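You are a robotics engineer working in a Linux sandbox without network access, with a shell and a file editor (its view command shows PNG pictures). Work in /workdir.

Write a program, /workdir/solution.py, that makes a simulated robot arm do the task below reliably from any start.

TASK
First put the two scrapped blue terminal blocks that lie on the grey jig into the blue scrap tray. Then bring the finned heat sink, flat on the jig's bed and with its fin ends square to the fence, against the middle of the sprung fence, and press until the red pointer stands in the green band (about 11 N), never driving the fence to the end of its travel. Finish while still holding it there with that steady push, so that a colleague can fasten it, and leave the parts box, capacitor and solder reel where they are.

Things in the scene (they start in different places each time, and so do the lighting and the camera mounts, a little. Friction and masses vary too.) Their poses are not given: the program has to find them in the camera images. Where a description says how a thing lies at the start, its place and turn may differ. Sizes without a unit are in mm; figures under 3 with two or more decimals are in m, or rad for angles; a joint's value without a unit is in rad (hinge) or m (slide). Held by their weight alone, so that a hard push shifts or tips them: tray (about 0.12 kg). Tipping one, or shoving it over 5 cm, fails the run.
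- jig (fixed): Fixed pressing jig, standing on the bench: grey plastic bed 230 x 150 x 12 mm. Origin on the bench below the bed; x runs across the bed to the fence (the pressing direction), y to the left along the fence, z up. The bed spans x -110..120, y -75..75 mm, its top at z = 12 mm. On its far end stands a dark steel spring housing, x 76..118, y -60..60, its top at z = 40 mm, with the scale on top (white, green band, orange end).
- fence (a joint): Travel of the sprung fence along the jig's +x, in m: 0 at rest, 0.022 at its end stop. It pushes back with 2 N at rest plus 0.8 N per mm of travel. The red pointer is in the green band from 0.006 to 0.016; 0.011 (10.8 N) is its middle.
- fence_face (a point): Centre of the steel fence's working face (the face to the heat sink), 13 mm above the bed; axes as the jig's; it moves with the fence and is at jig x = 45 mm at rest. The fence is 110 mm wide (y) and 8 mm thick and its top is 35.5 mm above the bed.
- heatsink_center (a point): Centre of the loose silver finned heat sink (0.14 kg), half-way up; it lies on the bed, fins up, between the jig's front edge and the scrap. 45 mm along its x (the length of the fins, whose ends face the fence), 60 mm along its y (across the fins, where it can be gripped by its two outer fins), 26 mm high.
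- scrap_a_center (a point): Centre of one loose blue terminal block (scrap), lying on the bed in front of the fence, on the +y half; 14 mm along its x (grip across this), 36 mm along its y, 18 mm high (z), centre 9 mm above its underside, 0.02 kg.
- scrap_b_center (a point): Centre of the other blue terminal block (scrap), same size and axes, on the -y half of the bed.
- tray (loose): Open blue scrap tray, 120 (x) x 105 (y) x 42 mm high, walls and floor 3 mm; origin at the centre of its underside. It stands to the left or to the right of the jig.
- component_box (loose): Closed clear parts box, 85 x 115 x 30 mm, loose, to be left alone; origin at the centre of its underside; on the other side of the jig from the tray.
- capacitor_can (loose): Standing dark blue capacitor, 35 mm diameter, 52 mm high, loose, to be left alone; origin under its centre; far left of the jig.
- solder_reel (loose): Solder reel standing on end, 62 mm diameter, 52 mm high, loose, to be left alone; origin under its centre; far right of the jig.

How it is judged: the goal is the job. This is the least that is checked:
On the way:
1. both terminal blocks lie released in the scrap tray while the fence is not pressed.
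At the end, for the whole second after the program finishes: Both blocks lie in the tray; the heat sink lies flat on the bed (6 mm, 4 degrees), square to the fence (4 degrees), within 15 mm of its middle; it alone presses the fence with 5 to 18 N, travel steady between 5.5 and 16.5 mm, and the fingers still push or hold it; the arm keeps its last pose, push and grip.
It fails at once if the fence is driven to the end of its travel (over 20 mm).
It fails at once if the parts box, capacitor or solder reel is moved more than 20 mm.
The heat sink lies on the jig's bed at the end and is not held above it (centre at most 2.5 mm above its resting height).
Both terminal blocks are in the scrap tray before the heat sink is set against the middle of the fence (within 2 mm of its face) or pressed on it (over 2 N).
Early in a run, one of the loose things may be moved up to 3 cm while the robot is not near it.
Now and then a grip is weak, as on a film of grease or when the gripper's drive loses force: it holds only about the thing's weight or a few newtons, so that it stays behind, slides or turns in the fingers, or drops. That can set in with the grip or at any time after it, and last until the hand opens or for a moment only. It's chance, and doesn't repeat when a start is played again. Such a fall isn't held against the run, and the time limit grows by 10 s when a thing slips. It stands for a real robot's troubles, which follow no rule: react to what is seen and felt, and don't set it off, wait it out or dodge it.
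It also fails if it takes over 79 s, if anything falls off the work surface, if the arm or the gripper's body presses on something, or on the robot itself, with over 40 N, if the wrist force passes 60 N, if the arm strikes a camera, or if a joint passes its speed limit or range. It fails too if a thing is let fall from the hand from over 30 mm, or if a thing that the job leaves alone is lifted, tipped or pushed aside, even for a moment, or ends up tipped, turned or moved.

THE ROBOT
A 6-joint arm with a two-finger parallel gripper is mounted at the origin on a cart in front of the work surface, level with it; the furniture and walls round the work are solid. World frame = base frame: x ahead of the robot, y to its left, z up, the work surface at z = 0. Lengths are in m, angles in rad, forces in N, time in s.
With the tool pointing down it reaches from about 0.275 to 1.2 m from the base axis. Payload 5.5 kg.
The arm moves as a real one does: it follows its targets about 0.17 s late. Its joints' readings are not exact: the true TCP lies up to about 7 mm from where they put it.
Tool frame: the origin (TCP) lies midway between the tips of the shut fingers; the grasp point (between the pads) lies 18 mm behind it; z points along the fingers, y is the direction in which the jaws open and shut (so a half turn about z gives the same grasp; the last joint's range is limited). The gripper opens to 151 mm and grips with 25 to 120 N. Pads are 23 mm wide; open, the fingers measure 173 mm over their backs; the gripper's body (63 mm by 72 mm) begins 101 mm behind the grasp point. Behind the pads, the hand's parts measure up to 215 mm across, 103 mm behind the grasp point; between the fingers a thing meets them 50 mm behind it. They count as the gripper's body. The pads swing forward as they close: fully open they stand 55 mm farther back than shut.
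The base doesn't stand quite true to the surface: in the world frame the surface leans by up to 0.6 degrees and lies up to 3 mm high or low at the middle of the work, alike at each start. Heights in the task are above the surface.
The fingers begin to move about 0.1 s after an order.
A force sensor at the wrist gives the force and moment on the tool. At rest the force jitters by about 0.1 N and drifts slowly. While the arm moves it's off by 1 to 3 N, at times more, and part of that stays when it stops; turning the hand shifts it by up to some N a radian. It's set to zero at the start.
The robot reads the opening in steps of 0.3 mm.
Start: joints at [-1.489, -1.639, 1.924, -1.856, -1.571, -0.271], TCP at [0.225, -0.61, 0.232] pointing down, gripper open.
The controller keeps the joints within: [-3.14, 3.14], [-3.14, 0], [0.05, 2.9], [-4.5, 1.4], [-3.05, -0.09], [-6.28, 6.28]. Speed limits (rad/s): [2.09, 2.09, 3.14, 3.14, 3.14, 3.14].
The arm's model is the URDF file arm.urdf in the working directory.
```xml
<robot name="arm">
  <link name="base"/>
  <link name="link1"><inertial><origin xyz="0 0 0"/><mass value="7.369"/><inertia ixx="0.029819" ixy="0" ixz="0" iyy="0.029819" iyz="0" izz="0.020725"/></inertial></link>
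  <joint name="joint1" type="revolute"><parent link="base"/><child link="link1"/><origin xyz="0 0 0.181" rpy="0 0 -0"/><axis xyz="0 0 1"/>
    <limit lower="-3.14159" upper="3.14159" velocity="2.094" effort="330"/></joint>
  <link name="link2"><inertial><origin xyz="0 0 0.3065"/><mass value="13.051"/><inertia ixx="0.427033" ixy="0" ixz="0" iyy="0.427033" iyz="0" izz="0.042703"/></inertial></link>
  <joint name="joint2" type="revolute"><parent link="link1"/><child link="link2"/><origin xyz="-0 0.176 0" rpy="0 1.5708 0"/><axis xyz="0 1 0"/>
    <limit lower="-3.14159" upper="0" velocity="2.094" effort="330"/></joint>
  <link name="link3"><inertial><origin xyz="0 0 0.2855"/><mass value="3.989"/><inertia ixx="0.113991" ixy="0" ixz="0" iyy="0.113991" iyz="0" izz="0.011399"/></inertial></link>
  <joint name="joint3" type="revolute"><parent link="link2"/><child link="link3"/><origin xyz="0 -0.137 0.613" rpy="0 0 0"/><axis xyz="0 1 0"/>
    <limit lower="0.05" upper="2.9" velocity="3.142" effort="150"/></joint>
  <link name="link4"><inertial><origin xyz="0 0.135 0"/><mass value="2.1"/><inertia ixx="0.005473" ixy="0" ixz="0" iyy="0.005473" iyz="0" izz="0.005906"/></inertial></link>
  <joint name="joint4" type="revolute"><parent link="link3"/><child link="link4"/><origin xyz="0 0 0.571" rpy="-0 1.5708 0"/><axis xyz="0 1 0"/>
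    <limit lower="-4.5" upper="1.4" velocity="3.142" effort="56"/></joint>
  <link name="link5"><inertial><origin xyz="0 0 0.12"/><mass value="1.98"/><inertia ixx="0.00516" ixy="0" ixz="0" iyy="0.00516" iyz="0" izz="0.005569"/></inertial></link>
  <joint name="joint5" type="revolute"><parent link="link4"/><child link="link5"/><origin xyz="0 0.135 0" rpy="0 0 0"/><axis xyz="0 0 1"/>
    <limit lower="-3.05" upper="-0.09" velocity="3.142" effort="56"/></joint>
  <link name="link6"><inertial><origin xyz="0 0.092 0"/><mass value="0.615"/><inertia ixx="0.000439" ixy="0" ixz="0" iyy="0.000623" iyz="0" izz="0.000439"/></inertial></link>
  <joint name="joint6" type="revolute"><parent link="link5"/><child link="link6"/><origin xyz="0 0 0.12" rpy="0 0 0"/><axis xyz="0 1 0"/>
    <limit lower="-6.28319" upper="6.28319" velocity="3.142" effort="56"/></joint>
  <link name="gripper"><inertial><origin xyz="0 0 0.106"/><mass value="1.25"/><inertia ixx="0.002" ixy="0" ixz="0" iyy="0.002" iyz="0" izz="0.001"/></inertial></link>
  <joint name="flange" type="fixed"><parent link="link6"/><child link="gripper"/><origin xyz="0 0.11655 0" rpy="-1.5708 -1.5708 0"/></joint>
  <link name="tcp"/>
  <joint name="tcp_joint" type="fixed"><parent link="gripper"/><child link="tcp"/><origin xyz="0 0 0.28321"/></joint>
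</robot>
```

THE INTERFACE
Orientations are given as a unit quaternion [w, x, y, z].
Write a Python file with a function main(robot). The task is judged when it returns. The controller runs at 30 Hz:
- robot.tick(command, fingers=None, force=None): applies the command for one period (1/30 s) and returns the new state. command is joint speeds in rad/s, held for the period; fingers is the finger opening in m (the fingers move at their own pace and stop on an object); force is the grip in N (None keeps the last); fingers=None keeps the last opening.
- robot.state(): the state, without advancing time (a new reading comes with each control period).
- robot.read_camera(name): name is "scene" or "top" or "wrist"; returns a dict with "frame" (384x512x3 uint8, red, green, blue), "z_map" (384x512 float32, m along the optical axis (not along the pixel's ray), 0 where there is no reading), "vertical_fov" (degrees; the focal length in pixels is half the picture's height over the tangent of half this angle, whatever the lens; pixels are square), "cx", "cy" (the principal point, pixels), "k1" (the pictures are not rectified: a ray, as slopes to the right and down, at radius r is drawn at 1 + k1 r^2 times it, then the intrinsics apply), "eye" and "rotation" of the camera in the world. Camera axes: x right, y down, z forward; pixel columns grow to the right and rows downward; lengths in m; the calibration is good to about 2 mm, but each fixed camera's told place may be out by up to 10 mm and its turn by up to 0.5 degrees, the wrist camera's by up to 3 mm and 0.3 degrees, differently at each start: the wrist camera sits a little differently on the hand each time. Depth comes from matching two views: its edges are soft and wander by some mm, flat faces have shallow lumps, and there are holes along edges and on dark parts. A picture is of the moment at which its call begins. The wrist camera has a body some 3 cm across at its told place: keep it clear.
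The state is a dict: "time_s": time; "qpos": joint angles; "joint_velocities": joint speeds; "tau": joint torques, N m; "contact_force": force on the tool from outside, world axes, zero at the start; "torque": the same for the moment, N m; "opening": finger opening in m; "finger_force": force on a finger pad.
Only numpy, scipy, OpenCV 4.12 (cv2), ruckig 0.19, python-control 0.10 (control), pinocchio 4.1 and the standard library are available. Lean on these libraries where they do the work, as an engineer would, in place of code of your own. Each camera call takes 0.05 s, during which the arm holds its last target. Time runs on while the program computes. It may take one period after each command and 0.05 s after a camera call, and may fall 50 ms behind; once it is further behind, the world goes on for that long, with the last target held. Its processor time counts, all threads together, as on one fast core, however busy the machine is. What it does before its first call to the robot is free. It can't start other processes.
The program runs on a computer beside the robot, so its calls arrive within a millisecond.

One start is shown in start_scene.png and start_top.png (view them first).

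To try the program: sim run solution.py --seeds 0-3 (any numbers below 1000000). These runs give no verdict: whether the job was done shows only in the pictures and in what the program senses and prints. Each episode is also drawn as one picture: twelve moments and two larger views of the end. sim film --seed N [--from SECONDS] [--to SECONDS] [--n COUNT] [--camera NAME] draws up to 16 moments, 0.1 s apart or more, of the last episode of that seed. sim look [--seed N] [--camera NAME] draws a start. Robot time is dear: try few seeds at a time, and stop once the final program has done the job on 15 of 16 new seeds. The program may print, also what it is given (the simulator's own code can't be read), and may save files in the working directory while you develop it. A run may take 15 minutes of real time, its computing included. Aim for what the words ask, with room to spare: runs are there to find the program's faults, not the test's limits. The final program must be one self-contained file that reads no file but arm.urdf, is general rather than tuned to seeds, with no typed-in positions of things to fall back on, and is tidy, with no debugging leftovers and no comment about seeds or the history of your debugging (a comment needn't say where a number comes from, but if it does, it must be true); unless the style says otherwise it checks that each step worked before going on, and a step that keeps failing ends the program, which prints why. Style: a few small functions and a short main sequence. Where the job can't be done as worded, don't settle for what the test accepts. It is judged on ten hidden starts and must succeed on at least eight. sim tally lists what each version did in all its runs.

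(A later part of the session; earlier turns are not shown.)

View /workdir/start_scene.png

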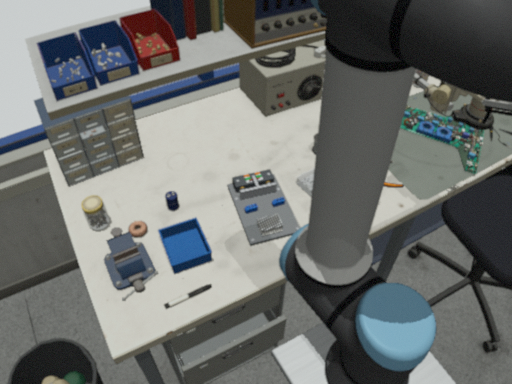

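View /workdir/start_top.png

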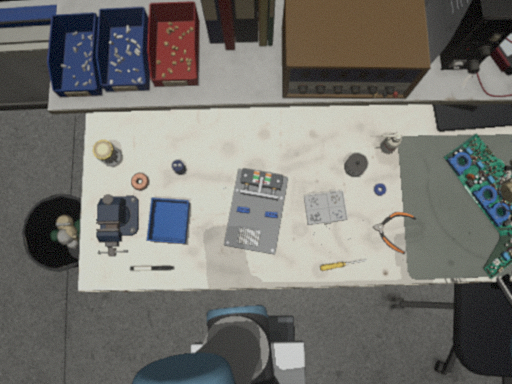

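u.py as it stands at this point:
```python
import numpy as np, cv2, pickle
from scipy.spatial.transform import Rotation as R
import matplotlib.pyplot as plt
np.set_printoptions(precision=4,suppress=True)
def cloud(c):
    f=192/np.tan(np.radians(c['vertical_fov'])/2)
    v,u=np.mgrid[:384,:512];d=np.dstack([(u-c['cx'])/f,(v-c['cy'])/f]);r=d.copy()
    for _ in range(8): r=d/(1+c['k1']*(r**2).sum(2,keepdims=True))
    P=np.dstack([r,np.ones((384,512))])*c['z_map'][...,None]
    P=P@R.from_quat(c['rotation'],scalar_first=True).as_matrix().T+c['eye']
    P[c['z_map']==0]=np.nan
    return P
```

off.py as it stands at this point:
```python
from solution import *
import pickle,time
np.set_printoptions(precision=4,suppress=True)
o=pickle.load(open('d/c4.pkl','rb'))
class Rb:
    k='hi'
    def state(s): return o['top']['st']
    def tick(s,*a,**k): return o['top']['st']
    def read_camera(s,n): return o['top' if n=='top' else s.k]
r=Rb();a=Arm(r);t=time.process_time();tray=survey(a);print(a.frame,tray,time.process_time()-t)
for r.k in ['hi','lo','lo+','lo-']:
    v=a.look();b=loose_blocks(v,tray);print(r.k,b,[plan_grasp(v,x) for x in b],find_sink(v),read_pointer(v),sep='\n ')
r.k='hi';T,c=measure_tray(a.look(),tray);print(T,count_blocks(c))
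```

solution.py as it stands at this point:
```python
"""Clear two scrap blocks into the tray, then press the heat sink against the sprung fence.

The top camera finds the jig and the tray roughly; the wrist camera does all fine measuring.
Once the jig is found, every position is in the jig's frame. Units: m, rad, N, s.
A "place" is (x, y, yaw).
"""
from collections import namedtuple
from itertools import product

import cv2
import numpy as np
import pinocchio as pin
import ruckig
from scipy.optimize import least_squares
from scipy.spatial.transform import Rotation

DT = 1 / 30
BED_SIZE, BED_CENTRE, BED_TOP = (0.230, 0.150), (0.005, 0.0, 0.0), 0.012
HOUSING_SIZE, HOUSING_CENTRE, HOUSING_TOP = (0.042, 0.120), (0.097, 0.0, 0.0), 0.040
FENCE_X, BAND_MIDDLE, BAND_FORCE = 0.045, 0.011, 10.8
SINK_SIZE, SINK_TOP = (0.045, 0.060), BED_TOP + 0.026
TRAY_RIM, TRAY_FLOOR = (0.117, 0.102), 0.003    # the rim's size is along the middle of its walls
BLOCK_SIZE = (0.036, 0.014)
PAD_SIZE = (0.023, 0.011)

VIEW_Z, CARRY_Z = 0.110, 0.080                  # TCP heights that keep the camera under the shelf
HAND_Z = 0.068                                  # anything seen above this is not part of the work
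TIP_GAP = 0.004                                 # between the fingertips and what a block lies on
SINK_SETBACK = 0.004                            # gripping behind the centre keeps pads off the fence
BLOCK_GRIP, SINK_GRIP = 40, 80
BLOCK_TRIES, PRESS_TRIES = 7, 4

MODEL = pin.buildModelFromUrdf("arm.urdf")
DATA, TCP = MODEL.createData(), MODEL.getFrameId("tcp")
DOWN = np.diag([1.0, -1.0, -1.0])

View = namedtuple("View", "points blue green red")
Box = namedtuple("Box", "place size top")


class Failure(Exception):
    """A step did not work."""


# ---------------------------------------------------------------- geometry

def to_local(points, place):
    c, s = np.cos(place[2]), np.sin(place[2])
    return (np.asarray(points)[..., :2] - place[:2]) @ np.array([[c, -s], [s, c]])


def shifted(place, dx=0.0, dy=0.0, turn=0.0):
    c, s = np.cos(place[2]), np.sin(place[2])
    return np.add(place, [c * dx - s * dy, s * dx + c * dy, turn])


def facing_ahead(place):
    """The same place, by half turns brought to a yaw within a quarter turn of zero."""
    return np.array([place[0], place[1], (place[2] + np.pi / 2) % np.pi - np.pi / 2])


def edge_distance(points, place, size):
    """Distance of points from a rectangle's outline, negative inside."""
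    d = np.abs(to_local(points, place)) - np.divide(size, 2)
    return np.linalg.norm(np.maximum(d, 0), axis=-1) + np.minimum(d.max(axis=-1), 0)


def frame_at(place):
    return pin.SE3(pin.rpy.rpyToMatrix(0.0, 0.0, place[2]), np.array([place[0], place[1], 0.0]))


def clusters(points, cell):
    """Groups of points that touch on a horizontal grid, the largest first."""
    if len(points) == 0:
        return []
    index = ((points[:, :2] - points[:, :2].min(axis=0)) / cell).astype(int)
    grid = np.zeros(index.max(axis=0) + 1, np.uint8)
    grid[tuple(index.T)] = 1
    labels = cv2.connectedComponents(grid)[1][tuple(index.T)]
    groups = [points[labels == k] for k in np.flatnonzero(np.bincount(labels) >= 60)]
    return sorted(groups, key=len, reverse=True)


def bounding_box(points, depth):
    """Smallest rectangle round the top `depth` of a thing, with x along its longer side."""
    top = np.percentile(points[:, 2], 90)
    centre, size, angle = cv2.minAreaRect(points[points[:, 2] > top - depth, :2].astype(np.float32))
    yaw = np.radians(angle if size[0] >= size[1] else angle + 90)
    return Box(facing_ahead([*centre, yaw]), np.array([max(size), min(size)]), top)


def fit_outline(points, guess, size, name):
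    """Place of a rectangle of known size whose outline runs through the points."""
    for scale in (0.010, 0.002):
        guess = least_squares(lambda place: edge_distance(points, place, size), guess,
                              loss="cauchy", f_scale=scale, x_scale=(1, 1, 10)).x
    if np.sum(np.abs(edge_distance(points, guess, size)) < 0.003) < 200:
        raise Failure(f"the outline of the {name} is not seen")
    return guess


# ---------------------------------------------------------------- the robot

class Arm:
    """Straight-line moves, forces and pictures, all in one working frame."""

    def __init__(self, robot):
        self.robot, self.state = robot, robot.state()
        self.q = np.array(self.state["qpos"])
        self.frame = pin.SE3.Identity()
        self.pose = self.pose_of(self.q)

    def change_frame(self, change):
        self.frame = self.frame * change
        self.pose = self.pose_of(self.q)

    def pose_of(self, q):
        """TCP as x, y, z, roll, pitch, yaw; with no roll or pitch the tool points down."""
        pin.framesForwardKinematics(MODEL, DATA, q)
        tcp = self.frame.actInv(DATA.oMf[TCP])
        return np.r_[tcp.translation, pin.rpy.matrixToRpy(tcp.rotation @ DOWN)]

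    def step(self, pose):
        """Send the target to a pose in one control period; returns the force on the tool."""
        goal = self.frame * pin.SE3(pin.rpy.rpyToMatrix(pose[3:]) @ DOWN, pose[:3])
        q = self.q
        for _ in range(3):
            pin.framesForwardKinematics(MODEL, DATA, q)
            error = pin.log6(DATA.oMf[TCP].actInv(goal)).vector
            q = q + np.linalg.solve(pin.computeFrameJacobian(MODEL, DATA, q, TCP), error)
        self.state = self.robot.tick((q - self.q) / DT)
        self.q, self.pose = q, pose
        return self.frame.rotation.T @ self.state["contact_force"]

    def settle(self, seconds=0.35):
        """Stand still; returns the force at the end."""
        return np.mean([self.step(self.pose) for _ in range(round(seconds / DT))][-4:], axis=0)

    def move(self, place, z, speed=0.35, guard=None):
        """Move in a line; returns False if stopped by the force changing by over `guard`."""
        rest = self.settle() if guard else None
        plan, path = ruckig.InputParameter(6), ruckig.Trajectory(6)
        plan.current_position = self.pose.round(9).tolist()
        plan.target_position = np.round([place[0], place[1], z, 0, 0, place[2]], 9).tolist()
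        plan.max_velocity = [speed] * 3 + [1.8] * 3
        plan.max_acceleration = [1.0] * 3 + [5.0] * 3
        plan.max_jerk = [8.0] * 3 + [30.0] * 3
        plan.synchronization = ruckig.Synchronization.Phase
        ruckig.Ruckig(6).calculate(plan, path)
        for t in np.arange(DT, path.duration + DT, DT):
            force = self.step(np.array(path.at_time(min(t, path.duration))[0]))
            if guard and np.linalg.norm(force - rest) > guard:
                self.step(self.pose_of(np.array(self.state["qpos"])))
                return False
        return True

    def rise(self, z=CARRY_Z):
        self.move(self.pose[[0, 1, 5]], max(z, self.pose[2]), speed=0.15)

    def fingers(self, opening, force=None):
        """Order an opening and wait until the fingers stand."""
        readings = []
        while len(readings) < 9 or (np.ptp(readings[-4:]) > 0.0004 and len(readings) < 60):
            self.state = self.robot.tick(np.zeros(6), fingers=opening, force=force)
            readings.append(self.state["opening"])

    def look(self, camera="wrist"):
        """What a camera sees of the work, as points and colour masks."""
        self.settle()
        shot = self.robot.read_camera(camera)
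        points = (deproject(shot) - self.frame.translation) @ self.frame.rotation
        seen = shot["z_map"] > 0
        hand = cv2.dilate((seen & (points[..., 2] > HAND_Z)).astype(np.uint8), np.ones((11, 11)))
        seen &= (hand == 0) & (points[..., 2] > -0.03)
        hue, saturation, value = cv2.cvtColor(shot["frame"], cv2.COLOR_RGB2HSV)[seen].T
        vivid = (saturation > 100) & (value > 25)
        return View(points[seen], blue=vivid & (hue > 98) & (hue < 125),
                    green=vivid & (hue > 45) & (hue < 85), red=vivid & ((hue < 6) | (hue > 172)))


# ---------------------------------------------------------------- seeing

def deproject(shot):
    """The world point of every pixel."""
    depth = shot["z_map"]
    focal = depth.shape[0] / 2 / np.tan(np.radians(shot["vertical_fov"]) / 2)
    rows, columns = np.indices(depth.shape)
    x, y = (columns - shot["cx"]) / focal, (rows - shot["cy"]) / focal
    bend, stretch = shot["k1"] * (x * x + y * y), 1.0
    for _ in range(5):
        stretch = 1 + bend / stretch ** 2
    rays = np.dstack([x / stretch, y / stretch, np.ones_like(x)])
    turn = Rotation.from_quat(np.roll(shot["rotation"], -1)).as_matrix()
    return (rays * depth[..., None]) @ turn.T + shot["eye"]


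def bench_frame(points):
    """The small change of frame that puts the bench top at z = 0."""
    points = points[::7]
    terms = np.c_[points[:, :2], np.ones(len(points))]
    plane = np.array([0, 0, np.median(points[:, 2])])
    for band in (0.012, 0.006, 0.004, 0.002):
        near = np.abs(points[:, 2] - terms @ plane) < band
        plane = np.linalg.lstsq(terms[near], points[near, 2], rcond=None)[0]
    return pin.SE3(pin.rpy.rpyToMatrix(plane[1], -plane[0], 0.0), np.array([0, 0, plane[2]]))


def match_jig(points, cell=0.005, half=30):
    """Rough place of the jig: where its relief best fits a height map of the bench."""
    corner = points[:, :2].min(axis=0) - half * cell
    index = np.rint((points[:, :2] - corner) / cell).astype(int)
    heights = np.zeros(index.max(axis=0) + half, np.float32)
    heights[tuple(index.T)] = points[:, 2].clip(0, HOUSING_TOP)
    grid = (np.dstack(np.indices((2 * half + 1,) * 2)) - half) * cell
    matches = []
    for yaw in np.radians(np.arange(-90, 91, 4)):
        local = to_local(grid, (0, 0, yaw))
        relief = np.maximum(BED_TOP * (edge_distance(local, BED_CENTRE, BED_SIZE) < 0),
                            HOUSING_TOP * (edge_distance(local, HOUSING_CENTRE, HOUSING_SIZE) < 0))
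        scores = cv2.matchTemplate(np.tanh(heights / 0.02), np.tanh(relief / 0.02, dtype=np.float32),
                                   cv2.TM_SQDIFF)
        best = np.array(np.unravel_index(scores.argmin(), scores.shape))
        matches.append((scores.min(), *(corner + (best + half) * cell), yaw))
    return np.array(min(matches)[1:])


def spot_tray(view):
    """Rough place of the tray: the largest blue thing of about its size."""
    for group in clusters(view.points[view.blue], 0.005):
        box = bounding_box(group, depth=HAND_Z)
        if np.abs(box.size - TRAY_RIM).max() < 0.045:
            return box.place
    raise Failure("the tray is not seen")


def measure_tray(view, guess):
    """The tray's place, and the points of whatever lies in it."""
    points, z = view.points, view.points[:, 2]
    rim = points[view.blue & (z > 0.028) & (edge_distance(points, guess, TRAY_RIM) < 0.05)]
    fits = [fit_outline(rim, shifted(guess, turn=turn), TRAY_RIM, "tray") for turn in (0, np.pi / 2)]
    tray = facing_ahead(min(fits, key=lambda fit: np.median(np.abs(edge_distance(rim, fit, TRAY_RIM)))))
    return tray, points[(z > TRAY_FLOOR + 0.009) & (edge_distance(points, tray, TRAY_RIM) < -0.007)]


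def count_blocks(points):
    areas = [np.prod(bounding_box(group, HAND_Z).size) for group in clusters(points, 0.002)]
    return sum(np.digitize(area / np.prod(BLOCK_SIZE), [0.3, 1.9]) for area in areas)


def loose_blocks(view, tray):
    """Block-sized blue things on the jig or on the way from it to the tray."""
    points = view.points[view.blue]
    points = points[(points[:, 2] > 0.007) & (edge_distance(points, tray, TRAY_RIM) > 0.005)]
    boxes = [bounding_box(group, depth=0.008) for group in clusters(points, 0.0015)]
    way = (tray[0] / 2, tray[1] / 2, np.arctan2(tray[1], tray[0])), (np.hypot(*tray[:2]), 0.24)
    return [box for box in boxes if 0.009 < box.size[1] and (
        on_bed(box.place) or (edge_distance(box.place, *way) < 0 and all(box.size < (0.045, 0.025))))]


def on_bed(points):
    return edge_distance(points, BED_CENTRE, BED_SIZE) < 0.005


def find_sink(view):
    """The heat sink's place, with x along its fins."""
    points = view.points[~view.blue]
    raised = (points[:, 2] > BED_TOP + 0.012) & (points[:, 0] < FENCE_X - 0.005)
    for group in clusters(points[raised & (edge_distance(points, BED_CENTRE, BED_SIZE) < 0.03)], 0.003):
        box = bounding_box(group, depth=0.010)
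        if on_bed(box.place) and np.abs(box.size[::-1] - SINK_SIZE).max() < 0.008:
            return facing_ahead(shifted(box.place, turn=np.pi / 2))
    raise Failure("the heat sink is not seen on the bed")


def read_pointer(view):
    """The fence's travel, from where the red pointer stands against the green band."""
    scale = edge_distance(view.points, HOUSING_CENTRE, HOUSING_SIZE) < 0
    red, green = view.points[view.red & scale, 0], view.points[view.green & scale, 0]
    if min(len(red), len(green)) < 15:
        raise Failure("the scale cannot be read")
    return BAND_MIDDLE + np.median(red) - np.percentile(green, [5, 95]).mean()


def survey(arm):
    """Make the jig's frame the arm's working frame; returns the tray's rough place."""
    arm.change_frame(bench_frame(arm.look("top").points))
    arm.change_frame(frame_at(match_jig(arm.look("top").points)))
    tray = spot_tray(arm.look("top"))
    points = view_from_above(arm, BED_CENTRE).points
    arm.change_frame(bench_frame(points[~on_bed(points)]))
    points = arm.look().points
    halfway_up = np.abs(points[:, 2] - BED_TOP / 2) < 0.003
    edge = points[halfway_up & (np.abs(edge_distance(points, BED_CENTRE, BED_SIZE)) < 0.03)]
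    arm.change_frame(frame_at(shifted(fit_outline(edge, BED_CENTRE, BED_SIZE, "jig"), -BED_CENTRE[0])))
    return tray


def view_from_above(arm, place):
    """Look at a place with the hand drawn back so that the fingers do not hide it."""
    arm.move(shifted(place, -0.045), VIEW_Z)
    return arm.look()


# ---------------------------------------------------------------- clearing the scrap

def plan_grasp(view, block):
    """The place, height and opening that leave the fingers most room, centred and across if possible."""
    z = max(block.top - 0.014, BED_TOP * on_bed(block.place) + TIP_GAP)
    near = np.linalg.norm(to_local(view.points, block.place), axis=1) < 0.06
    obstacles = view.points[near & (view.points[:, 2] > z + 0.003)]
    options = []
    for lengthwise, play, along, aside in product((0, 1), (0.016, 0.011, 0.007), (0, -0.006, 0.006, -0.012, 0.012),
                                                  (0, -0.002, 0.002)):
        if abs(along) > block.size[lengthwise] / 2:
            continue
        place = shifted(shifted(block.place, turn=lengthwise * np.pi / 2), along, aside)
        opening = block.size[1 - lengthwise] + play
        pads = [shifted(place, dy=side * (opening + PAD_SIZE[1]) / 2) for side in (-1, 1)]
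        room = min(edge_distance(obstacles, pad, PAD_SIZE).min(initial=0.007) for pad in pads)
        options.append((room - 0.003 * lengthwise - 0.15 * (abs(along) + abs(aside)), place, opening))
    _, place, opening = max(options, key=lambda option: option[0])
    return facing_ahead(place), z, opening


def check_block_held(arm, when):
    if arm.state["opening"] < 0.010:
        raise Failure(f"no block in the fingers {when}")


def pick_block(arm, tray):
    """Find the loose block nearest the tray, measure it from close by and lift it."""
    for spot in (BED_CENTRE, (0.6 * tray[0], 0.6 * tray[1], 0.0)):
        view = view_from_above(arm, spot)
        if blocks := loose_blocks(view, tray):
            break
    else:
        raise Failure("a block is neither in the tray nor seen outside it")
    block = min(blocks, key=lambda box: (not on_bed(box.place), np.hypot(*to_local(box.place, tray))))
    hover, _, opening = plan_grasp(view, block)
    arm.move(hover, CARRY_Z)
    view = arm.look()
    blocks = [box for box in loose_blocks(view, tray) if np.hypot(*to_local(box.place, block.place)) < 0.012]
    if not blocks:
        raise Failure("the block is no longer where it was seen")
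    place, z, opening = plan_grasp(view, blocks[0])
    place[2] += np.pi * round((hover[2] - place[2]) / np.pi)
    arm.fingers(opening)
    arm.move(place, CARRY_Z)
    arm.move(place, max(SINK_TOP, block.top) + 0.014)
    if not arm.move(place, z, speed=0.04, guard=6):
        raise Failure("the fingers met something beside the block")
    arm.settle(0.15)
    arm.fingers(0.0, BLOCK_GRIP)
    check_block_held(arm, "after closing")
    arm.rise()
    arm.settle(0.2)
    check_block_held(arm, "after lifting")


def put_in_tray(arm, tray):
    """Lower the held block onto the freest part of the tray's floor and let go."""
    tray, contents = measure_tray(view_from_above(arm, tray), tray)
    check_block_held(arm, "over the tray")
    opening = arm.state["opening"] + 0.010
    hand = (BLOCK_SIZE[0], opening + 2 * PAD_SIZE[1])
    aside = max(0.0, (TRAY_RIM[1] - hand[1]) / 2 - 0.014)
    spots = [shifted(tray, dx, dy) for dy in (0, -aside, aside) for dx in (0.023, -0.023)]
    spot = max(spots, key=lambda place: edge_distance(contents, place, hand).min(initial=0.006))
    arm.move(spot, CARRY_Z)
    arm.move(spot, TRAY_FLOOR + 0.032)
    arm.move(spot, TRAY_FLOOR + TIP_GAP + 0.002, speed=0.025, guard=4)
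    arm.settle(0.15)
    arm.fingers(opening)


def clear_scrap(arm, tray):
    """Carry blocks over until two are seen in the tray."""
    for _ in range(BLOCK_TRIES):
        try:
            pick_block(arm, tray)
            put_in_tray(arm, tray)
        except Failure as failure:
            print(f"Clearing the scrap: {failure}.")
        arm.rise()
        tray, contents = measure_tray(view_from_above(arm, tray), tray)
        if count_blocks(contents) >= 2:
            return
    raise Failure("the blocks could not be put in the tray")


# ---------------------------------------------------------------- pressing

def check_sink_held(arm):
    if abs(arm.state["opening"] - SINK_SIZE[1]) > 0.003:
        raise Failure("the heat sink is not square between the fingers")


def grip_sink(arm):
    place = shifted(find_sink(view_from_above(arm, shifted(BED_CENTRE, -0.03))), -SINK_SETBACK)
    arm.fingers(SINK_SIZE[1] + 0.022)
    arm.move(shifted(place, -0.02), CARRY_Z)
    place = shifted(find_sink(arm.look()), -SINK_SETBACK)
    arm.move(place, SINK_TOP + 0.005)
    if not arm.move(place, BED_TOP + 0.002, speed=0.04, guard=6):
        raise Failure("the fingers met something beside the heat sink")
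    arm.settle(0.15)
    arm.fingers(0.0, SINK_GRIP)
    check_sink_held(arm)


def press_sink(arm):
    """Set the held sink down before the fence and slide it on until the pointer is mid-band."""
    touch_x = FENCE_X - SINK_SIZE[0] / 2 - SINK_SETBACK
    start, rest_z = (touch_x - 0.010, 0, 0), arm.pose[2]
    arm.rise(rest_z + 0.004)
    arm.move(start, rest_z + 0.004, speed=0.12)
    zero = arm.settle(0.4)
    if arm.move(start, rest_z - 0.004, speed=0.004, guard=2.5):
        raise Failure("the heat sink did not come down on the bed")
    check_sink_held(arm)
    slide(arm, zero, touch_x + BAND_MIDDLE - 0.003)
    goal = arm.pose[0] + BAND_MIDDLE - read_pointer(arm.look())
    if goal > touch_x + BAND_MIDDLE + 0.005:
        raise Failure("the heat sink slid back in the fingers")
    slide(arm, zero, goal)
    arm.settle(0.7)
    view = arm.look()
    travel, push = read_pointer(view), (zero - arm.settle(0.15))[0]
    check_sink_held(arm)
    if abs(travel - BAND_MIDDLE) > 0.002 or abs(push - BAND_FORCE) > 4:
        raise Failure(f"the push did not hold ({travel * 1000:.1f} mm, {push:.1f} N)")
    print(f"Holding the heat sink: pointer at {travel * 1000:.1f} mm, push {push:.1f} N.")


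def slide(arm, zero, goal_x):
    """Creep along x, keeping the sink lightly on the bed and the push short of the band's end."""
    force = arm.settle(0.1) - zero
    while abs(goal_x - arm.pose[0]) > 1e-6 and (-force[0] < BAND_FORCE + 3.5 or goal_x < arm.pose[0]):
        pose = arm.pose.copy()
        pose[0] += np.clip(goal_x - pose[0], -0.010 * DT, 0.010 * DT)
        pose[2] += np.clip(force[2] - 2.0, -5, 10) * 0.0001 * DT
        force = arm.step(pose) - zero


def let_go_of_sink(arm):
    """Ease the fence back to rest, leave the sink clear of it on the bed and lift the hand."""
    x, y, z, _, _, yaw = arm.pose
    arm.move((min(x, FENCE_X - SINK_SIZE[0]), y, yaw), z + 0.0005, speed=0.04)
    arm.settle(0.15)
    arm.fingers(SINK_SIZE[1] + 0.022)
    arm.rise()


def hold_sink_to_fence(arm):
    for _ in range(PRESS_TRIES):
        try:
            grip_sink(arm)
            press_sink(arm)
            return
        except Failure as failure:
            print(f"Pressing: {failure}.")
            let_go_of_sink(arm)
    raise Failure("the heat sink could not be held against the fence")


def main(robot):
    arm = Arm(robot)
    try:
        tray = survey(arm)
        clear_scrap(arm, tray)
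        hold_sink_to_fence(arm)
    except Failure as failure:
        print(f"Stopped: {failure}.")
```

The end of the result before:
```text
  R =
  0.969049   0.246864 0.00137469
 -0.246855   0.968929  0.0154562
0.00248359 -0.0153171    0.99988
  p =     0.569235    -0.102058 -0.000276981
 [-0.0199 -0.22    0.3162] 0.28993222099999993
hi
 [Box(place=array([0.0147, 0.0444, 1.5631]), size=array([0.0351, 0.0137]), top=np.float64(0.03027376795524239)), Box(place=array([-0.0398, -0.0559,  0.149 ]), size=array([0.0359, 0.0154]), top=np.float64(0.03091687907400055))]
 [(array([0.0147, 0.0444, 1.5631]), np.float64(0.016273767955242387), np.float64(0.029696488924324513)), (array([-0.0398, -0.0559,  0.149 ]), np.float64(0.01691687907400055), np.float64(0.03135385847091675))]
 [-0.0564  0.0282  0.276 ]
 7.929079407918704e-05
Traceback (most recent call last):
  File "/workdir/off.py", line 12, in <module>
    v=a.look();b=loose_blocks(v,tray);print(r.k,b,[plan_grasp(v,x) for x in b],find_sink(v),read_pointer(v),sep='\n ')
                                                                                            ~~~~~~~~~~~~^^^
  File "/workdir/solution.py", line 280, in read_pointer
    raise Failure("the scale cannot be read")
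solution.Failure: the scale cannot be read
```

```bash
cd /workdir; cat solution.py tail.py > dev.py; sim run dev.py --seeds 2-3
```

```text
seed 2: ran (56.08 s, 0.29 s of it while the program computed)
  peaks (forces smoothed over 0.04 s; joint_speed as a share of its limit): {'wrist_N': 21.2, 'joint_speed': 0.52}
  printed:
      0.7 1 match_jig [ 0.5045 -0.0116 -0.2443]
      0.7 1 frame_at [ 0.5045 -0.0116 -0.2419]
      1.2 2 spot_tray [ 0.0304 -0.2248  0.1959]
      4.3 4 frame_at [-0.0144 -0.0068 -0.0049]
      5.1 5 loose_blocks [array([0.0041, 0.0468, 1.3041, 0.036 , 0.0152, 0.0305]), array([-0.028 , -0.0549, -0.2234,  0.0355,  0.0158,  0.0305])]
      5.1 5 plan_grasp (array([-0.0285, -0.0568, -0.2234]), np.float64(0.01652061000813207), np.float64(0.0317670471817255))
      6.1 6 loose_blocks [array([0.0033, 0.0482, 1.3471, 0.0355, 0.0164, 0.0296]), array([-0.0273, -0.054 , -0.2221,  0.0361,  0.0137,  0.0297])]
      6.1 6 plan_grasp (array([-0.0273, -0.054 , -0.2221]), np.float64(0.016), np.float64(0.029743340969085694))
     12.0 7 measure_tray (array([ 0.05  , -0.2134,  0.1829]), 0)
     17.2 8 measure_tray (array([ 0.05  , -0.2134,  0.1795]), 667)
     17.2 8 count_blocks 1
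     18.9 9 loose_blocks [array([0.004 , 0.0463, 1.3231, 0.0356, 0.0158, 0.0306])]
     18.9 9 plan_grasp (array([0.004 , 0.0463, 1.3231]), np.float64(0.016580964251693454), np.float64(0.0318081017434597))
     20.5 10 loose_blocks [array([0.008 , 0.047 , 1.3357, 0.0368, 0.0136, 0.0307])]
     20.5 10 plan_grasp (array([0.008 , 0.047 , 1.3357]), np.float64(0.016658374063757385), np.float64(0.02956327533721924))
     26.0 11 measure_tray (array([ 0.0505, -0.213 ,  0.1827]), 633)
     30.7 12 measure_tray (array([ 0.0502, -0.2131,  0.1832]), 1206)
     30.7 12 count_blocks 2
     32.2 13 find_sink [-0.0738  0.027   0.1006]
     33.7 14 find_sink [-0.0734  0.025   0.0903]
    Pressing: the heat sink is not square between the fingers.
     38.3 15 find_sink [-0.0735  0.0234  0.0904]
     39.5 16 find_sink [-0.0732  0.0224  0.1031]
    Pressing: the heat sink is not square between the fingers.
     44.0 17 find_sink [-0.0731  0.0214  0.1312]
     45.2 18 find_sink [-0.0722  0.0193  0.1297]
    Pressing: the heat sink is not square between the fingers.
     49.8 19 find_sink [-0.0713  0.0185  0.1614]
     51.1 20 find_sink [-0.071   0.0163  0.1375]
    Pressing: the heat sink is not square between the fingers.
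    Stopped: the heat sink could not be held against the fence.
    d/r5389.pkl
seed 3: ran (57.73 s, 0.15 s of it while the program computed)
  peaks (forces smoothed over 0.04 s; joint_speed as a share of its limit): {'wrist_N': 18.64, 'joint_speed': 0.69}
  printed:
      0.7 1 match_jig [ 0.5736 -0.1269 -0.0349]
      0.7 1 frame_at [ 0.5736 -0.1269 -0.0349]
      1.2 2 spot_tray [-0.102   0.2446  0.0098]
      3.8 4 frame_at [-0.0053 -0.003   0.0822]
      4.7 5 loose_blocks [array([0.014 , 0.0244, 1.5678, 0.0348, 0.0146, 0.0307]), array([ 0.0006, -0.0446,  0.4762,  0.0374,  0.0145,  0.0305])]
      4.7 5 plan_grasp (array([0.014 , 0.0244, 1.5678]), np.float64(0.01671620557662116), np.float64(0.030636891894042492))
      6.5 6 loose_blocks [array([ 0.0018, -0.0436,  0.4465,  0.0379,  0.017 ,  0.0307]), array([ 0.0153,  0.0257, -1.5103,  0.038 ,  0.0142,  0.0308])]
      6.5 6 plan_grasp (array([ 0.0153,  0.0257, -1.5103]), np.float64(0.0167668809273882), np.float64(0.030152429066598416))
     13.0 7 measure_tray (array([-0.0543,  0.2472, -0.0873]), 0)
     18.3 8 measure_tray (array([-0.0543,  0.2471, -0.0879]), 788)
     18.3 8 count_blocks 1
     19.9 9 loose_blocks [array([ 0.0004, -0.0444,  0.4737,  0.0377,  0.0145,  0.0305])]
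     19.9 9 plan_grasp (array([ 0.0004, -0.0444,  0.4737]), np.float64(0.016490420742063826), np.float64(0.030509995467960835))
     21.1 10 loose_blocks [array([ 0.0004, -0.0441,  0.4481,  0.0381,  0.0143,  0.0302])]
     21.1 10 plan_grasp (array([ 0.0004, -0.0441,  0.4481]), np.float64(0.016206246243951332), np.float64(0.030274610206484795))
     26.8 11 measure_tray (array([-0.054 ,  0.2474, -0.09  ]), 731)
     31.4 12 measure_tray (array([-0.054 ,  0.2473, -0.0946]), 1417)
     31.4 12 count_blocks 2
     33.1 13 find_sink [-0.0731 -0.0029 -0.2089]
     34.8 14 find_sink [-0.0734 -0.0024 -0.2158]
    Pressing: the heat sink is not square between the fingers.
     39.4 15 find_sink [-0.0734 -0.0053 -0.2109]
     40.8 16 find_sink [-0.0736 -0.0044 -0.2136]
    Pressing: the heat sink is not square between the fingers.
     45.4 17 find_sink [-0.0736 -0.0072 -0.1767]
     46.7 18 find_sink [-0.0735 -0.0063 -0.2122]
    Pressing: the heat sink is not square between the fingers.
     51.4 19 find_sink [-0.0739 -0.0095 -0.2094]
     52.7 20 find_sink [-0.074  -0.0081 -0.2145]
    Pressing: the heat sink is not square between the fingers.
    Stopped: the heat sink could not be held against the fence.
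    d/r2826.pkl
seed 2 drawn, picture: /workdir/pics/film_6_2.png
seed 3 drawn, picture: /workdir/pics/film_6_3.png
2 run
```

```bash
cd /workdir; cat > pl.py <<'E'
import sys
from u import *
o=pickle.load(open(f'd/r{sys.argv[1]}.pkl','rb'));L=np.array(o['log']);L=L[(L[:,0]>float(sys.argv[2]))&(L[:,0]<float(sys.argv[3]))];t=L[:,0]
f=plt.figure(figsize=(18,14))
a=plt.subplot(4,1,1);a.plot(t,L[:,1:4]*1e3);a.plot(t,L[:,12:15]*1e3,':');a.grid();a.set_ylim(max(-100,L[:,1:4].min()*1e3-2),min(120,L[:,1:4].max()*1e3+2))
a=plt.subplot(4,1,2);a.plot(t,L[:,7:10]);a.grid()
a=plt.subplot(4,1,3);a.plot(t,L[:,10]*1e3,t,L[:,11]);a.grid();a.set_ylim(0,100)
for i,k in enumerate(sys.argv[4:]):plt.subplot(4,4,13+i).imshow(o['shots'][int(k)]['frame'][:280,70:430])
plt.tight_layout();plt.savefig('d/z.png')
E
python3 pl.py 5389 24 42 11 12 14 16; python3 -c "
from u import *
L=np.array(pickle.load(open('d/r5389.pkl','rb'))['log']);print(L[(L[:,0]>35.2)&(L[:,0]<36.7)][:,[0,3,7,8,9,10,11]])"
```

View /workdir/d/z.png

View /workdir/pics/film_6_3.png

```text
[[ 35.2083   0.0245   0.0294   0.2257  -0.0502   0.082    0.    ]
 [ 35.2417   0.0232   0.2782  -0.0277   0.0736   0.082    0.    ]
 [ 35.275    0.0218   0.2135  -0.2166   0.0595   0.082    0.    ]
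 [ 35.3083   0.0205   0.1045  -0.0648   0.3175   0.082    0.    ]
 [ 35.3417   0.0192  -0.0408  -0.136    0.0483   0.082    0.    ]
 [ 35.375    0.0178  -0.4615   0.4567   0.377    0.082    0.    ]
 [ 35.4083   0.0165  -0.3826   0.4438   0.4536   0.082    0.    ]
 [ 35.4417   0.0153  -0.3139   0.5289   0.3568   0.082    0.    ]
 [ 35.475    0.0144  -0.3455   0.1569  -0.0287   0.082    0.    ]
 [ 35.5083   0.014   -0.2917   0.1011  -0.3559   0.082    0.    ]
 [ 35.5417   0.014   -0.2555   0.3372  -0.3483   0.082    0.    ]
 [ 35.575    0.014   -0.2569  -0.088   -0.2434   0.082    0.    ]
 [ 35.6083   0.014    0.0313  -0.1078  -0.0488   0.082    0.    ]
 [ 35.6417   0.014    0.0189   0.1995   0.0651   0.082    0.    ]
 [ 35.675    0.014   -0.2038   0.3513  -0.1334   0.082    0.    ]
 [ 35.7083   0.014    0.0631   0.1406  -0.0828   0.082    0.    ]
 [ 35.7417   0.014   -0.1314   0.2641  -0.0825   0.082    0.    ]
 [ 35.775    0.014    0.3202   0.1718   0.0731   0.0781   0.    ]
 [ 35.8083   0.014    0.1684   0.0655  -0.1144   0.0731   0.    ]
 [ 35.8417   0.014    0.0866   0.2364  -0.214    0.0678   0.    ]
 [ 35.875    0.014    0.1021  -0.2957   0.4639   0.0624   0.0089]
 [ 35.9083   0.014  -20.1564  -0.2993  51.0905   0.0577  37.4536]
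 [ 35.9417   0.014   -0.7136   0.4756   8.6767   0.056   83.816 ]
 [ 35.975    0.014   -1.844    0.2544  12.9302   0.056   84.1843]
 [ 36.0083   0.014   -1.9514   0.1812  13.4639   0.056   84.2069]
 [ 36.0417   0.014   -2.0863   0.2877  13.6166   0.056   84.2061]
 [ 36.075    0.014   -2.1464   0.2292  13.6669   0.056   84.212 ]
 [ 36.1083   0.014   -2.3163   0.4256  13.3763   0.056   84.2239]
 [ 36.1417   0.0143  -0.8953   0.2     11.2105   0.056   84.3019]
 [ 36.175    0.0145   1.3444   0.155    6.5808   0.056   83.9525]
 [ 36.2083   0.0145   1.737    0.1741   4.976    0.056   83.7669]
 [ 36.2417   0.0145   1.654    0.0586   4.3748   0.056   83.7184]
 [ 36.275    0.0145   1.2363   0.1531   3.8321   0.056   83.6955]
 [ 36.3083   0.0145   1.316    0.0247   3.6687   0.056   83.7536]
 [ 36.3417   0.0145   1.2853   0.0536   3.6081   0.056   83.7918]
 [ 36.375    0.0145   1.1252   0.0966   3.4379   0.056   83.8203]
 [ 36.4083   0.0145   1.2998   0.0262   3.3277   0.056   83.8383]
 [ 36.4417   0.0145  -0.6148  -0.1667  -0.3666   0.0599   0.    ]
 [ 36.475    0.0145  -0.1028  -0.0656   0.1226   0.065    0.    ]
 [ 36.5083   0.0145  -0.1554   0.0639   0.1236   0.0703   0.    ]
 [ 36.5417   0.0145  -0.2242  -0.0577   0.4391   0.0756   0.    ]
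 [ 36.575    0.0145  -0.0285   0.1568   0.2337   0.0806   0.    ]
 [ 36.6083   0.0145   0.0682   0.1934   0.0437   0.0818   0.    ]
 [ 36.6417   0.0145   0.0004   0.0595  -0.1707   0.082    0.    ]
 [ 36.675    0.0145   0.0329  -0.0296   0.0431   0.082    0.    ]]
```

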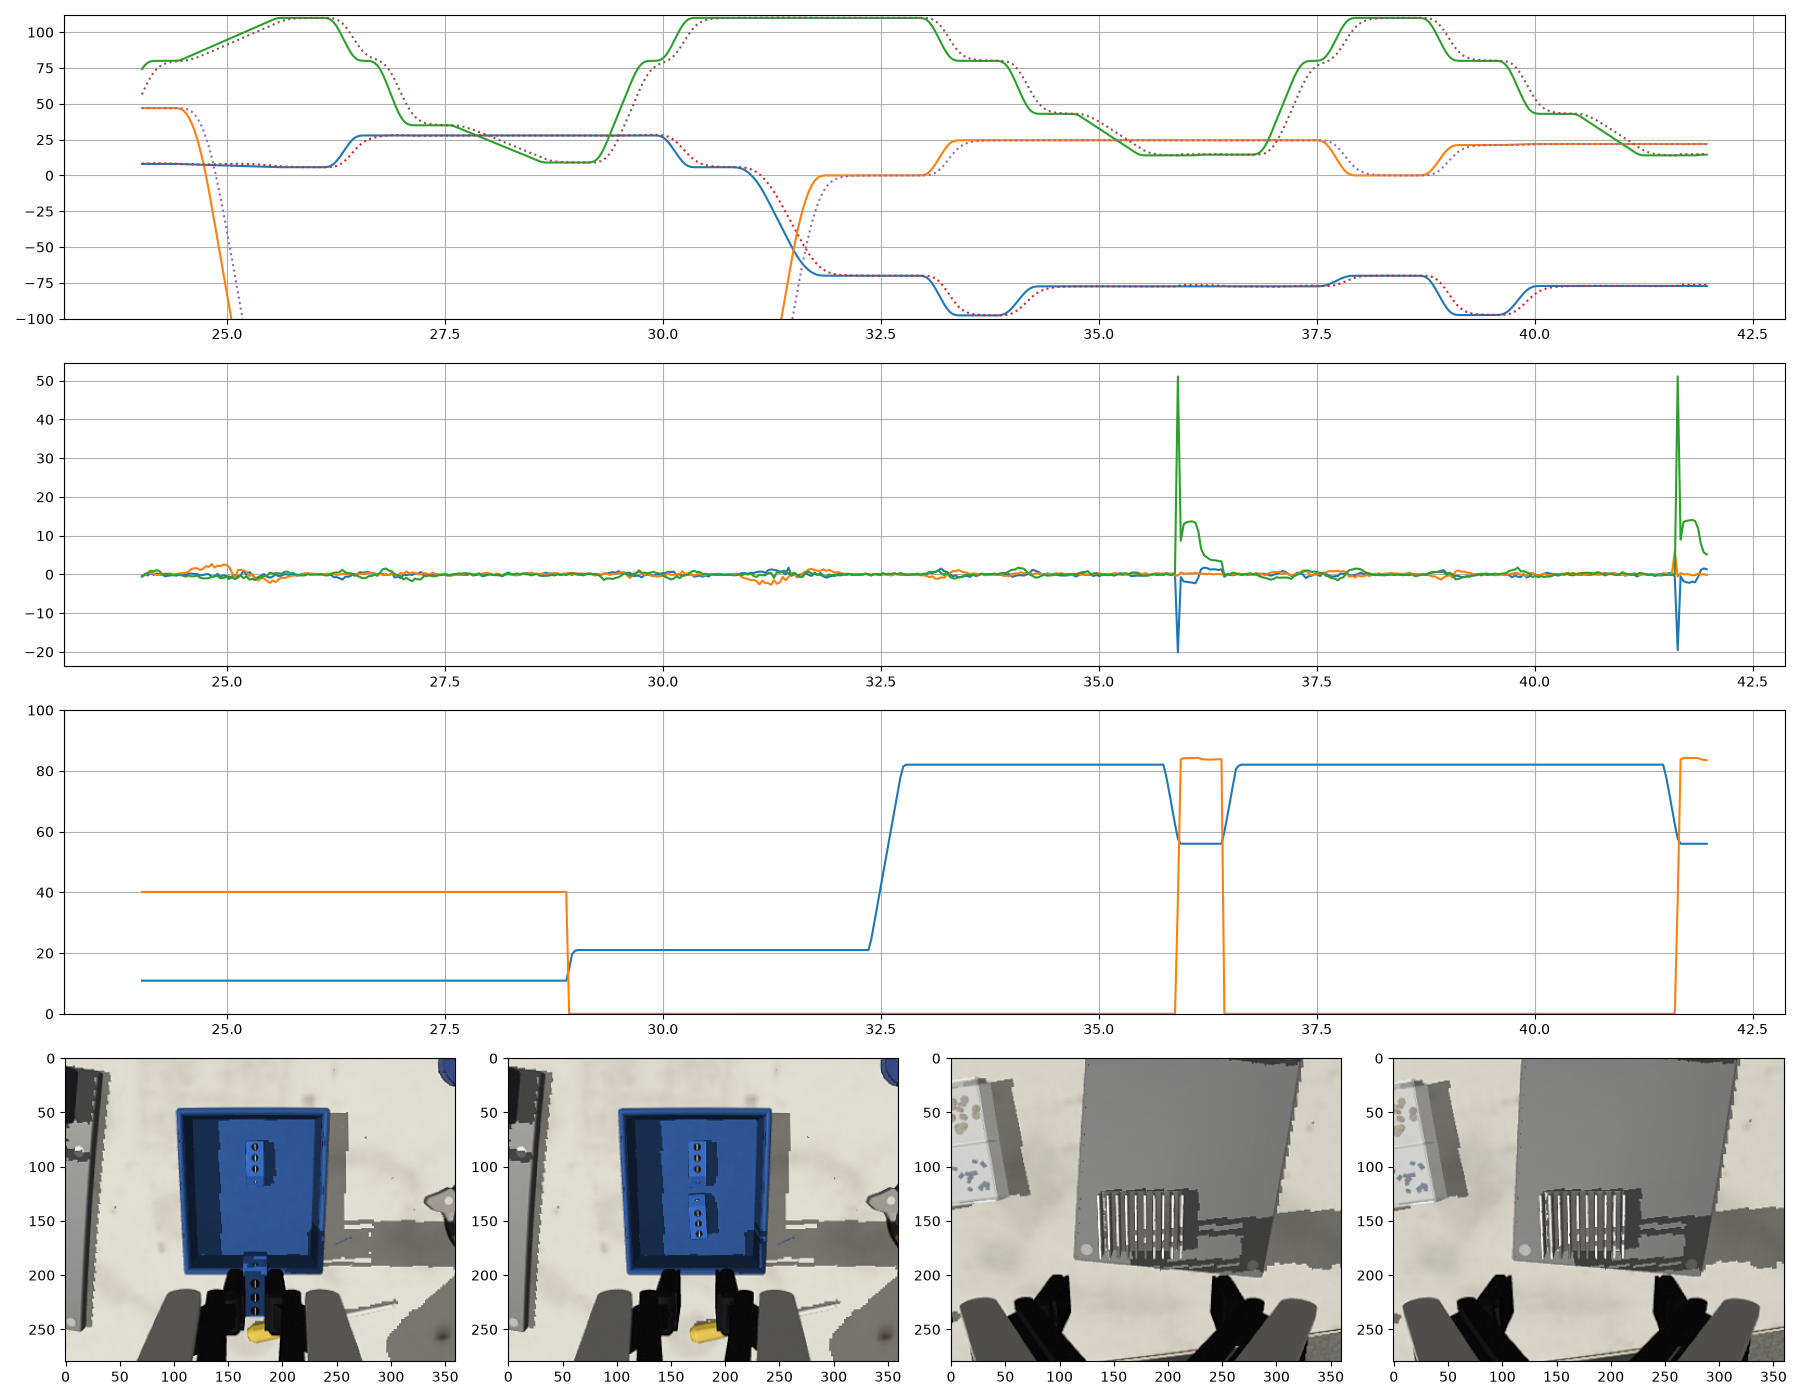

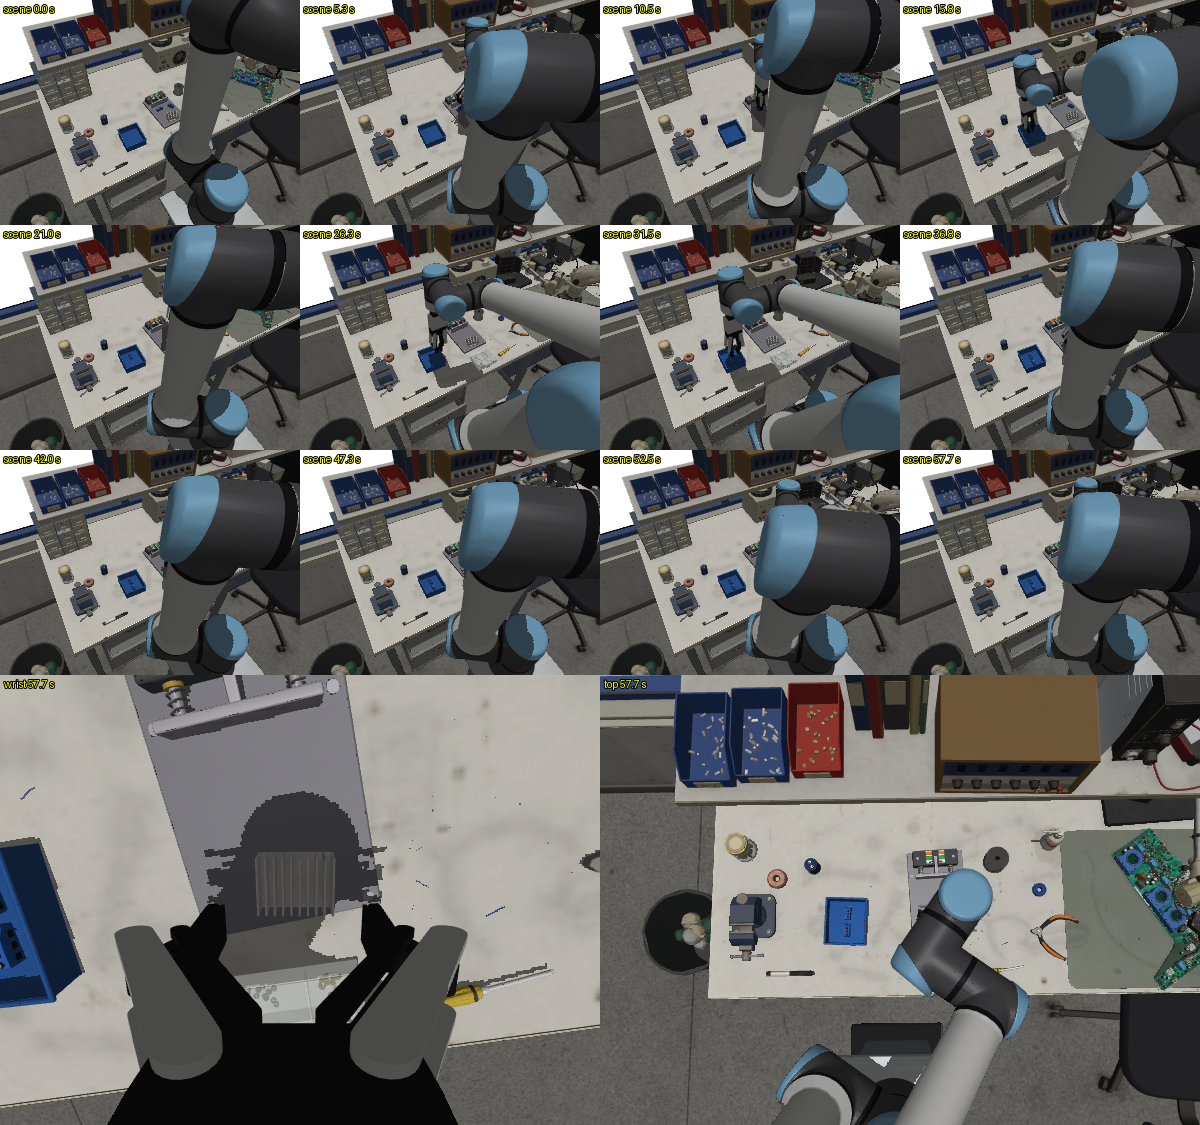

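```bash
cd /workdir; cat > ed.py <<'E'
def edit(*pairs):
    s=open('solution.py').read()
    for a,b in pairs:
        assert s.count(a)==1,(s.count(a),a)
        s=s.replace(a,b)
    open('solution.py','w').write(s)
E
python3 - <<'E'
from ed import edit
edit(('''    def fingers(self, opening, force=None):
        """Order an opening and wait until the fingers stand."""
        readings = []
        while len(readings) < 9 or (np.ptp(readings[-4:]) > 0.0004 and len(readings) < 60):
            self.state = self.robot.tick(np.zeros(6), fingers=opening, force=force)
            readings.append(self.state["opening"])
''','''    def fingers(self, opening, force=None, speed=0.2):
        """Bring the fingers to an opening, or onto a thing, and wait until they stand."""
        order, readings = self.state["opening"], []
        while len(readings) < 9 or (np.ptp(readings[-5:]) > 0.0004 and len(readings) < 90):
            order += np.clip(opening - order, -speed * DT, speed * DT)
            self.state = self.robot.tick(np.zeros(6), fingers=order, force=force)
            readings.append(self.state["opening"])
        self.state = self.robot.tick(np.zeros(6), fingers=opening)
'''),
('arm.fingers(0.0, BLOCK_GRIP)','arm.fingers(0.0, BLOCK_GRIP, speed=0.06)'),
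('arm.fingers(0.0, SINK_GRIP)','arm.fingers(0.0, SINK_GRIP, speed=0.04)'),
('= 40, 80','= 35, 60'),
('["opening"] < 0.010','["opening"] < BLOCK_SIZE[1] / 2'),
('["opening"] + 0.010','["opening"] + 0.013'),
('if abs(arm.state["opening"] - SINK_SIZE[1]) > 0.003:','if not -0.006 < arm.state["opening"] - SINK_SIZE[1] < 0.001:    # a loaded grip reads some mm narrow'),
('''        relief = np.maximum(BED_TOP * (edge_distance(local, BED_CENTRE, BED_SIZE) < 0),
                            HOUSING_TOP * (edge_distance(local, HOUSING_CENTRE, HOUSING_SIZE) < 0))
        scores = cv2.matchTemplate(np.tanh(heights / 0.02), np.tanh(relief / 0.02, dtype=np.float32),
                                   cv2.TM_SQDIFF)
''','''        relief = np.max([top * (edge_distance(local, place, size) < 0) for place, size, top in JIG], axis=0)
        nearby = np.float32(edge_distance(local, BED.place, BED.size) < 0.02)
        scores = cv2.matchTemplate(np.tanh(heights / 0.02), np.tanh(relief / 0.02, dtype=np.float32),
                                   cv2.TM_SQDIFF, mask=nearby)
'''),
('half=30','half=34'),
('''BED_SIZE, BED_CENTRE, BED_TOP = (0.230, 0.150), (0.005, 0.0, 0.0), 0.012
HOUSING_SIZE, HOUSING_CENTRE, HOUSING_TOP = (0.042, 0.120), (0.097, 0.0, 0.0), 0.040
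''','''JIG = BED, FENCE, HOUSING = (Box((0.005, 0.0, 0.0), (0.230, 0.150), 0.012),
                             Box((0.049, 0.0, 0.0), (0.008, 0.110), 0.0475),
                             Box((0.097, 0.0, 0.0), (0.042, 0.120), 0.040))
'''),
('''
View = namedtuple("View", "points blue green red")
Box = namedtuple("Box", "place size top")
''',''),
('DT = 1 / 30\n','''View = namedtuple("View", "points blue green red")
Box = namedtuple("Box", "place size top")

DT = 1 / 30
'''),
('''    arm.change_frame(frame_at(shifted(fit_outline(edge, BED_CENTRE, BED_SIZE, "jig"), -BED_CENTRE[0])))
    return tray
''','''    jig = shifted(fit_outline(edge, BED.place, BED.size, "jig"), -BED.place[0])
    arm.change_frame(frame_at(jig))
    return np.r_[to_local(tray, jig), tray[2] - jig[2]]
'''))
s=open('solution.py').read()
for n in('BED','HOUSING'):
    for a,b in(('SIZE','size'),('CENTRE','place'),('TOP','top')): s=s.replace(f'{n}_{a}',f'{n}.{b}')
open('solution.py','w').write(s)
E
python3 off.py 2>&1 | head -7; cat solution.py tail.py > dev.py; sim run dev.py --seeds 3-4
```

```text
  R =
  0.969052   0.246853 0.00131064
 -0.246844   0.968931  0.0155121
 0.0025593 -0.0153556   0.999879
  p =     0.569235    -0.102058 -0.000267214
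 [-0.0425 -0.2008  0.2516] 0.6675437640000002
hi
seed 3: ran (46.58 s, 0.76 s of it while the program computed)
  peaks (forces smoothed over 0.04 s; joint_speed as a share of its limit): {'wrist_N': 14.0, 'joint_speed': 0.6}
  printed:
      0.7 1 match_jig [ 0.5736 -0.1319  0.0349]
      0.7 1 frame_at [ 0.5736 -0.1319  0.0349]
      1.6 2 spot_tray [-0.0849  0.2562 -0.0637]
      4.2 4 frame_at [-0.0051  0.002   0.0142]
      4.9 5 loose_blocks [array([ 0.0135,  0.025 , -1.5234,  0.0349,  0.0151,  0.0306]), array([ 0.0003, -0.0439,  0.4593,  0.0366,  0.0147,  0.0307])]
      4.9 5 plan_grasp (array([ 0.0135,  0.025 , -1.5234]), np.float64(0.016598117043089992), np.float64(0.031053163282573223))
      6.6 6 loose_blocks [array([-0.0012, -0.042 ,  0.4275,  0.0352,  0.0142,  0.031 ]), array([ 0.0125,  0.0263, -1.5282,  0.0363,  0.0131,  0.0309])]
      6.6 6 plan_grasp (array([ 0.0125,  0.0263, -1.5282]), np.float64(0.016912464730140256), np.float64(0.029077222742140293))
     13.1 7 measure_tray (array([-0.0542,  0.248 , -0.0922]), 0)
     18.5 8 measure_tray (array([-0.0541,  0.248 , -0.0934]), 775)
     18.5 8 count_blocks 1
     20.2 9 loose_blocks [array([ 0.0003, -0.0437,  0.4583,  0.038 ,  0.0143,  0.0308])]
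     20.2 9 plan_grasp (array([ 0.0003, -0.0437,  0.4583]), np.float64(0.0167788279805237), np.float64(0.030315126463770867))
     21.4 10 loose_blocks [array([ 0.0005, -0.0439,  0.4472,  0.0383,  0.0138,  0.0304])]
     21.4 10 plan_grasp (array([ 0.0005, -0.0439,  0.4472]), np.float64(0.016429730891392998), np.float64(0.029810955919325352))
     27.2 11 measure_tray (array([-0.0539,  0.2479, -0.0936]), 691)
     32.0 12 measure_tray (array([-0.0537,  0.2479, -0.0929]), 1359)
     32.0 12 count_blocks 2
     33.6 13 find_sink [-0.0735 -0.0029 -0.2132]
     35.3 14 find_sink [-0.0729 -0.0016 -0.1962]
     43.4 15 read_pointer 0.00573791973652156
     45.1 16 read_pointer 0.010593385673679442
    Holding the heat sink: pointer at 10.6 mm, push 12.3 N.
    d/r2826.pkl
seed 4: ran (46.1 s, 0.65 s of it while the program computed)
  peaks (forces smoothed over 0.04 s; joint_speed as a share of its limit): {'wrist_N': 14.54, 'joint_speed': 0.53}
  printed:
      0.7 1 match_jig [ 0.567  -0.095  -0.2443]
      0.7 1 frame_at [ 0.567  -0.095  -0.2419]
      1.6 2 spot_tray [-0.0402 -0.2059  0.2596]
      4.5 4 frame_at [ 0.0035 -0.0062 -0.001 ]
      5.2 5 loose_blocks [array([0.0156, 0.0444, 1.5358, 0.0344, 0.0138, 0.0305]), array([-0.0393, -0.056 ,  0.1324,  0.0359,  0.015 ,  0.0308])]
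      5.2 5 plan_grasp (array([-0.0393, -0.056 ,  0.1324]), np.float64(0.016815940107889726), np.float64(0.03095942287147045))
      6.2 6 loose_blocks [array([0.0144, 0.0445, 1.5681, 0.037 , 0.0145, 0.0303]), array([-0.0395, -0.0553,  0.1564,  0.0362,  0.0141,  0.0304])]
      6.2 6 plan_grasp (array([-0.0395, -0.0553,  0.1564]), np.float64(0.016377365238200194), np.float64(0.03005430119484663))
     12.4 7 measure_tray (array([-0.0131, -0.2102,  0.2698]), 0)
     17.8 8 measure_tray (array([-0.0131, -0.2103,  0.271 ]), 751)
     17.8 8 count_blocks 1
     19.3 9 loose_blocks [array([0.0147, 0.044 , 1.5588, 0.0343, 0.0145, 0.0308])]
     19.3 9 plan_grasp (array([0.0147, 0.044 , 1.5588]), np.float64(0.016760475802109986), np.float64(0.030526646584272385))
     21.1 10 loose_blocks [array([0.0167, 0.0451, 1.5631, 0.038 , 0.0138, 0.0311])]
     21.1 10 plan_grasp (array([0.0167, 0.0451, 1.5631]), np.float64(0.017126203498942373), np.float64(0.029819009065628052))
     26.8 11 measure_tray (array([-0.0128, -0.2105,  0.269 ]), 645)
     31.6 12 measure_tray (array([-0.0127, -0.2103,  0.266 ]), 1227)
     31.6 12 count_blocks 2
     33.1 13 find_sink [-0.0555  0.0281  0.2474]
     34.8 14 find_sink [-0.0551  0.0265  0.2601]
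     42.9 15 read_pointer 0.005630010988354264
     44.6 16 read_pointer 0.011010507388532514
    Holding the heat sink: pointer at 11.0 mm, push 12.6 N.
    d/r5056.pkl
seed 3 drawn, picture: /workdir/pics/film_8_3.png
seed 4 drawn, picture: /workdir/pics/film_8_4.png
2 run
```

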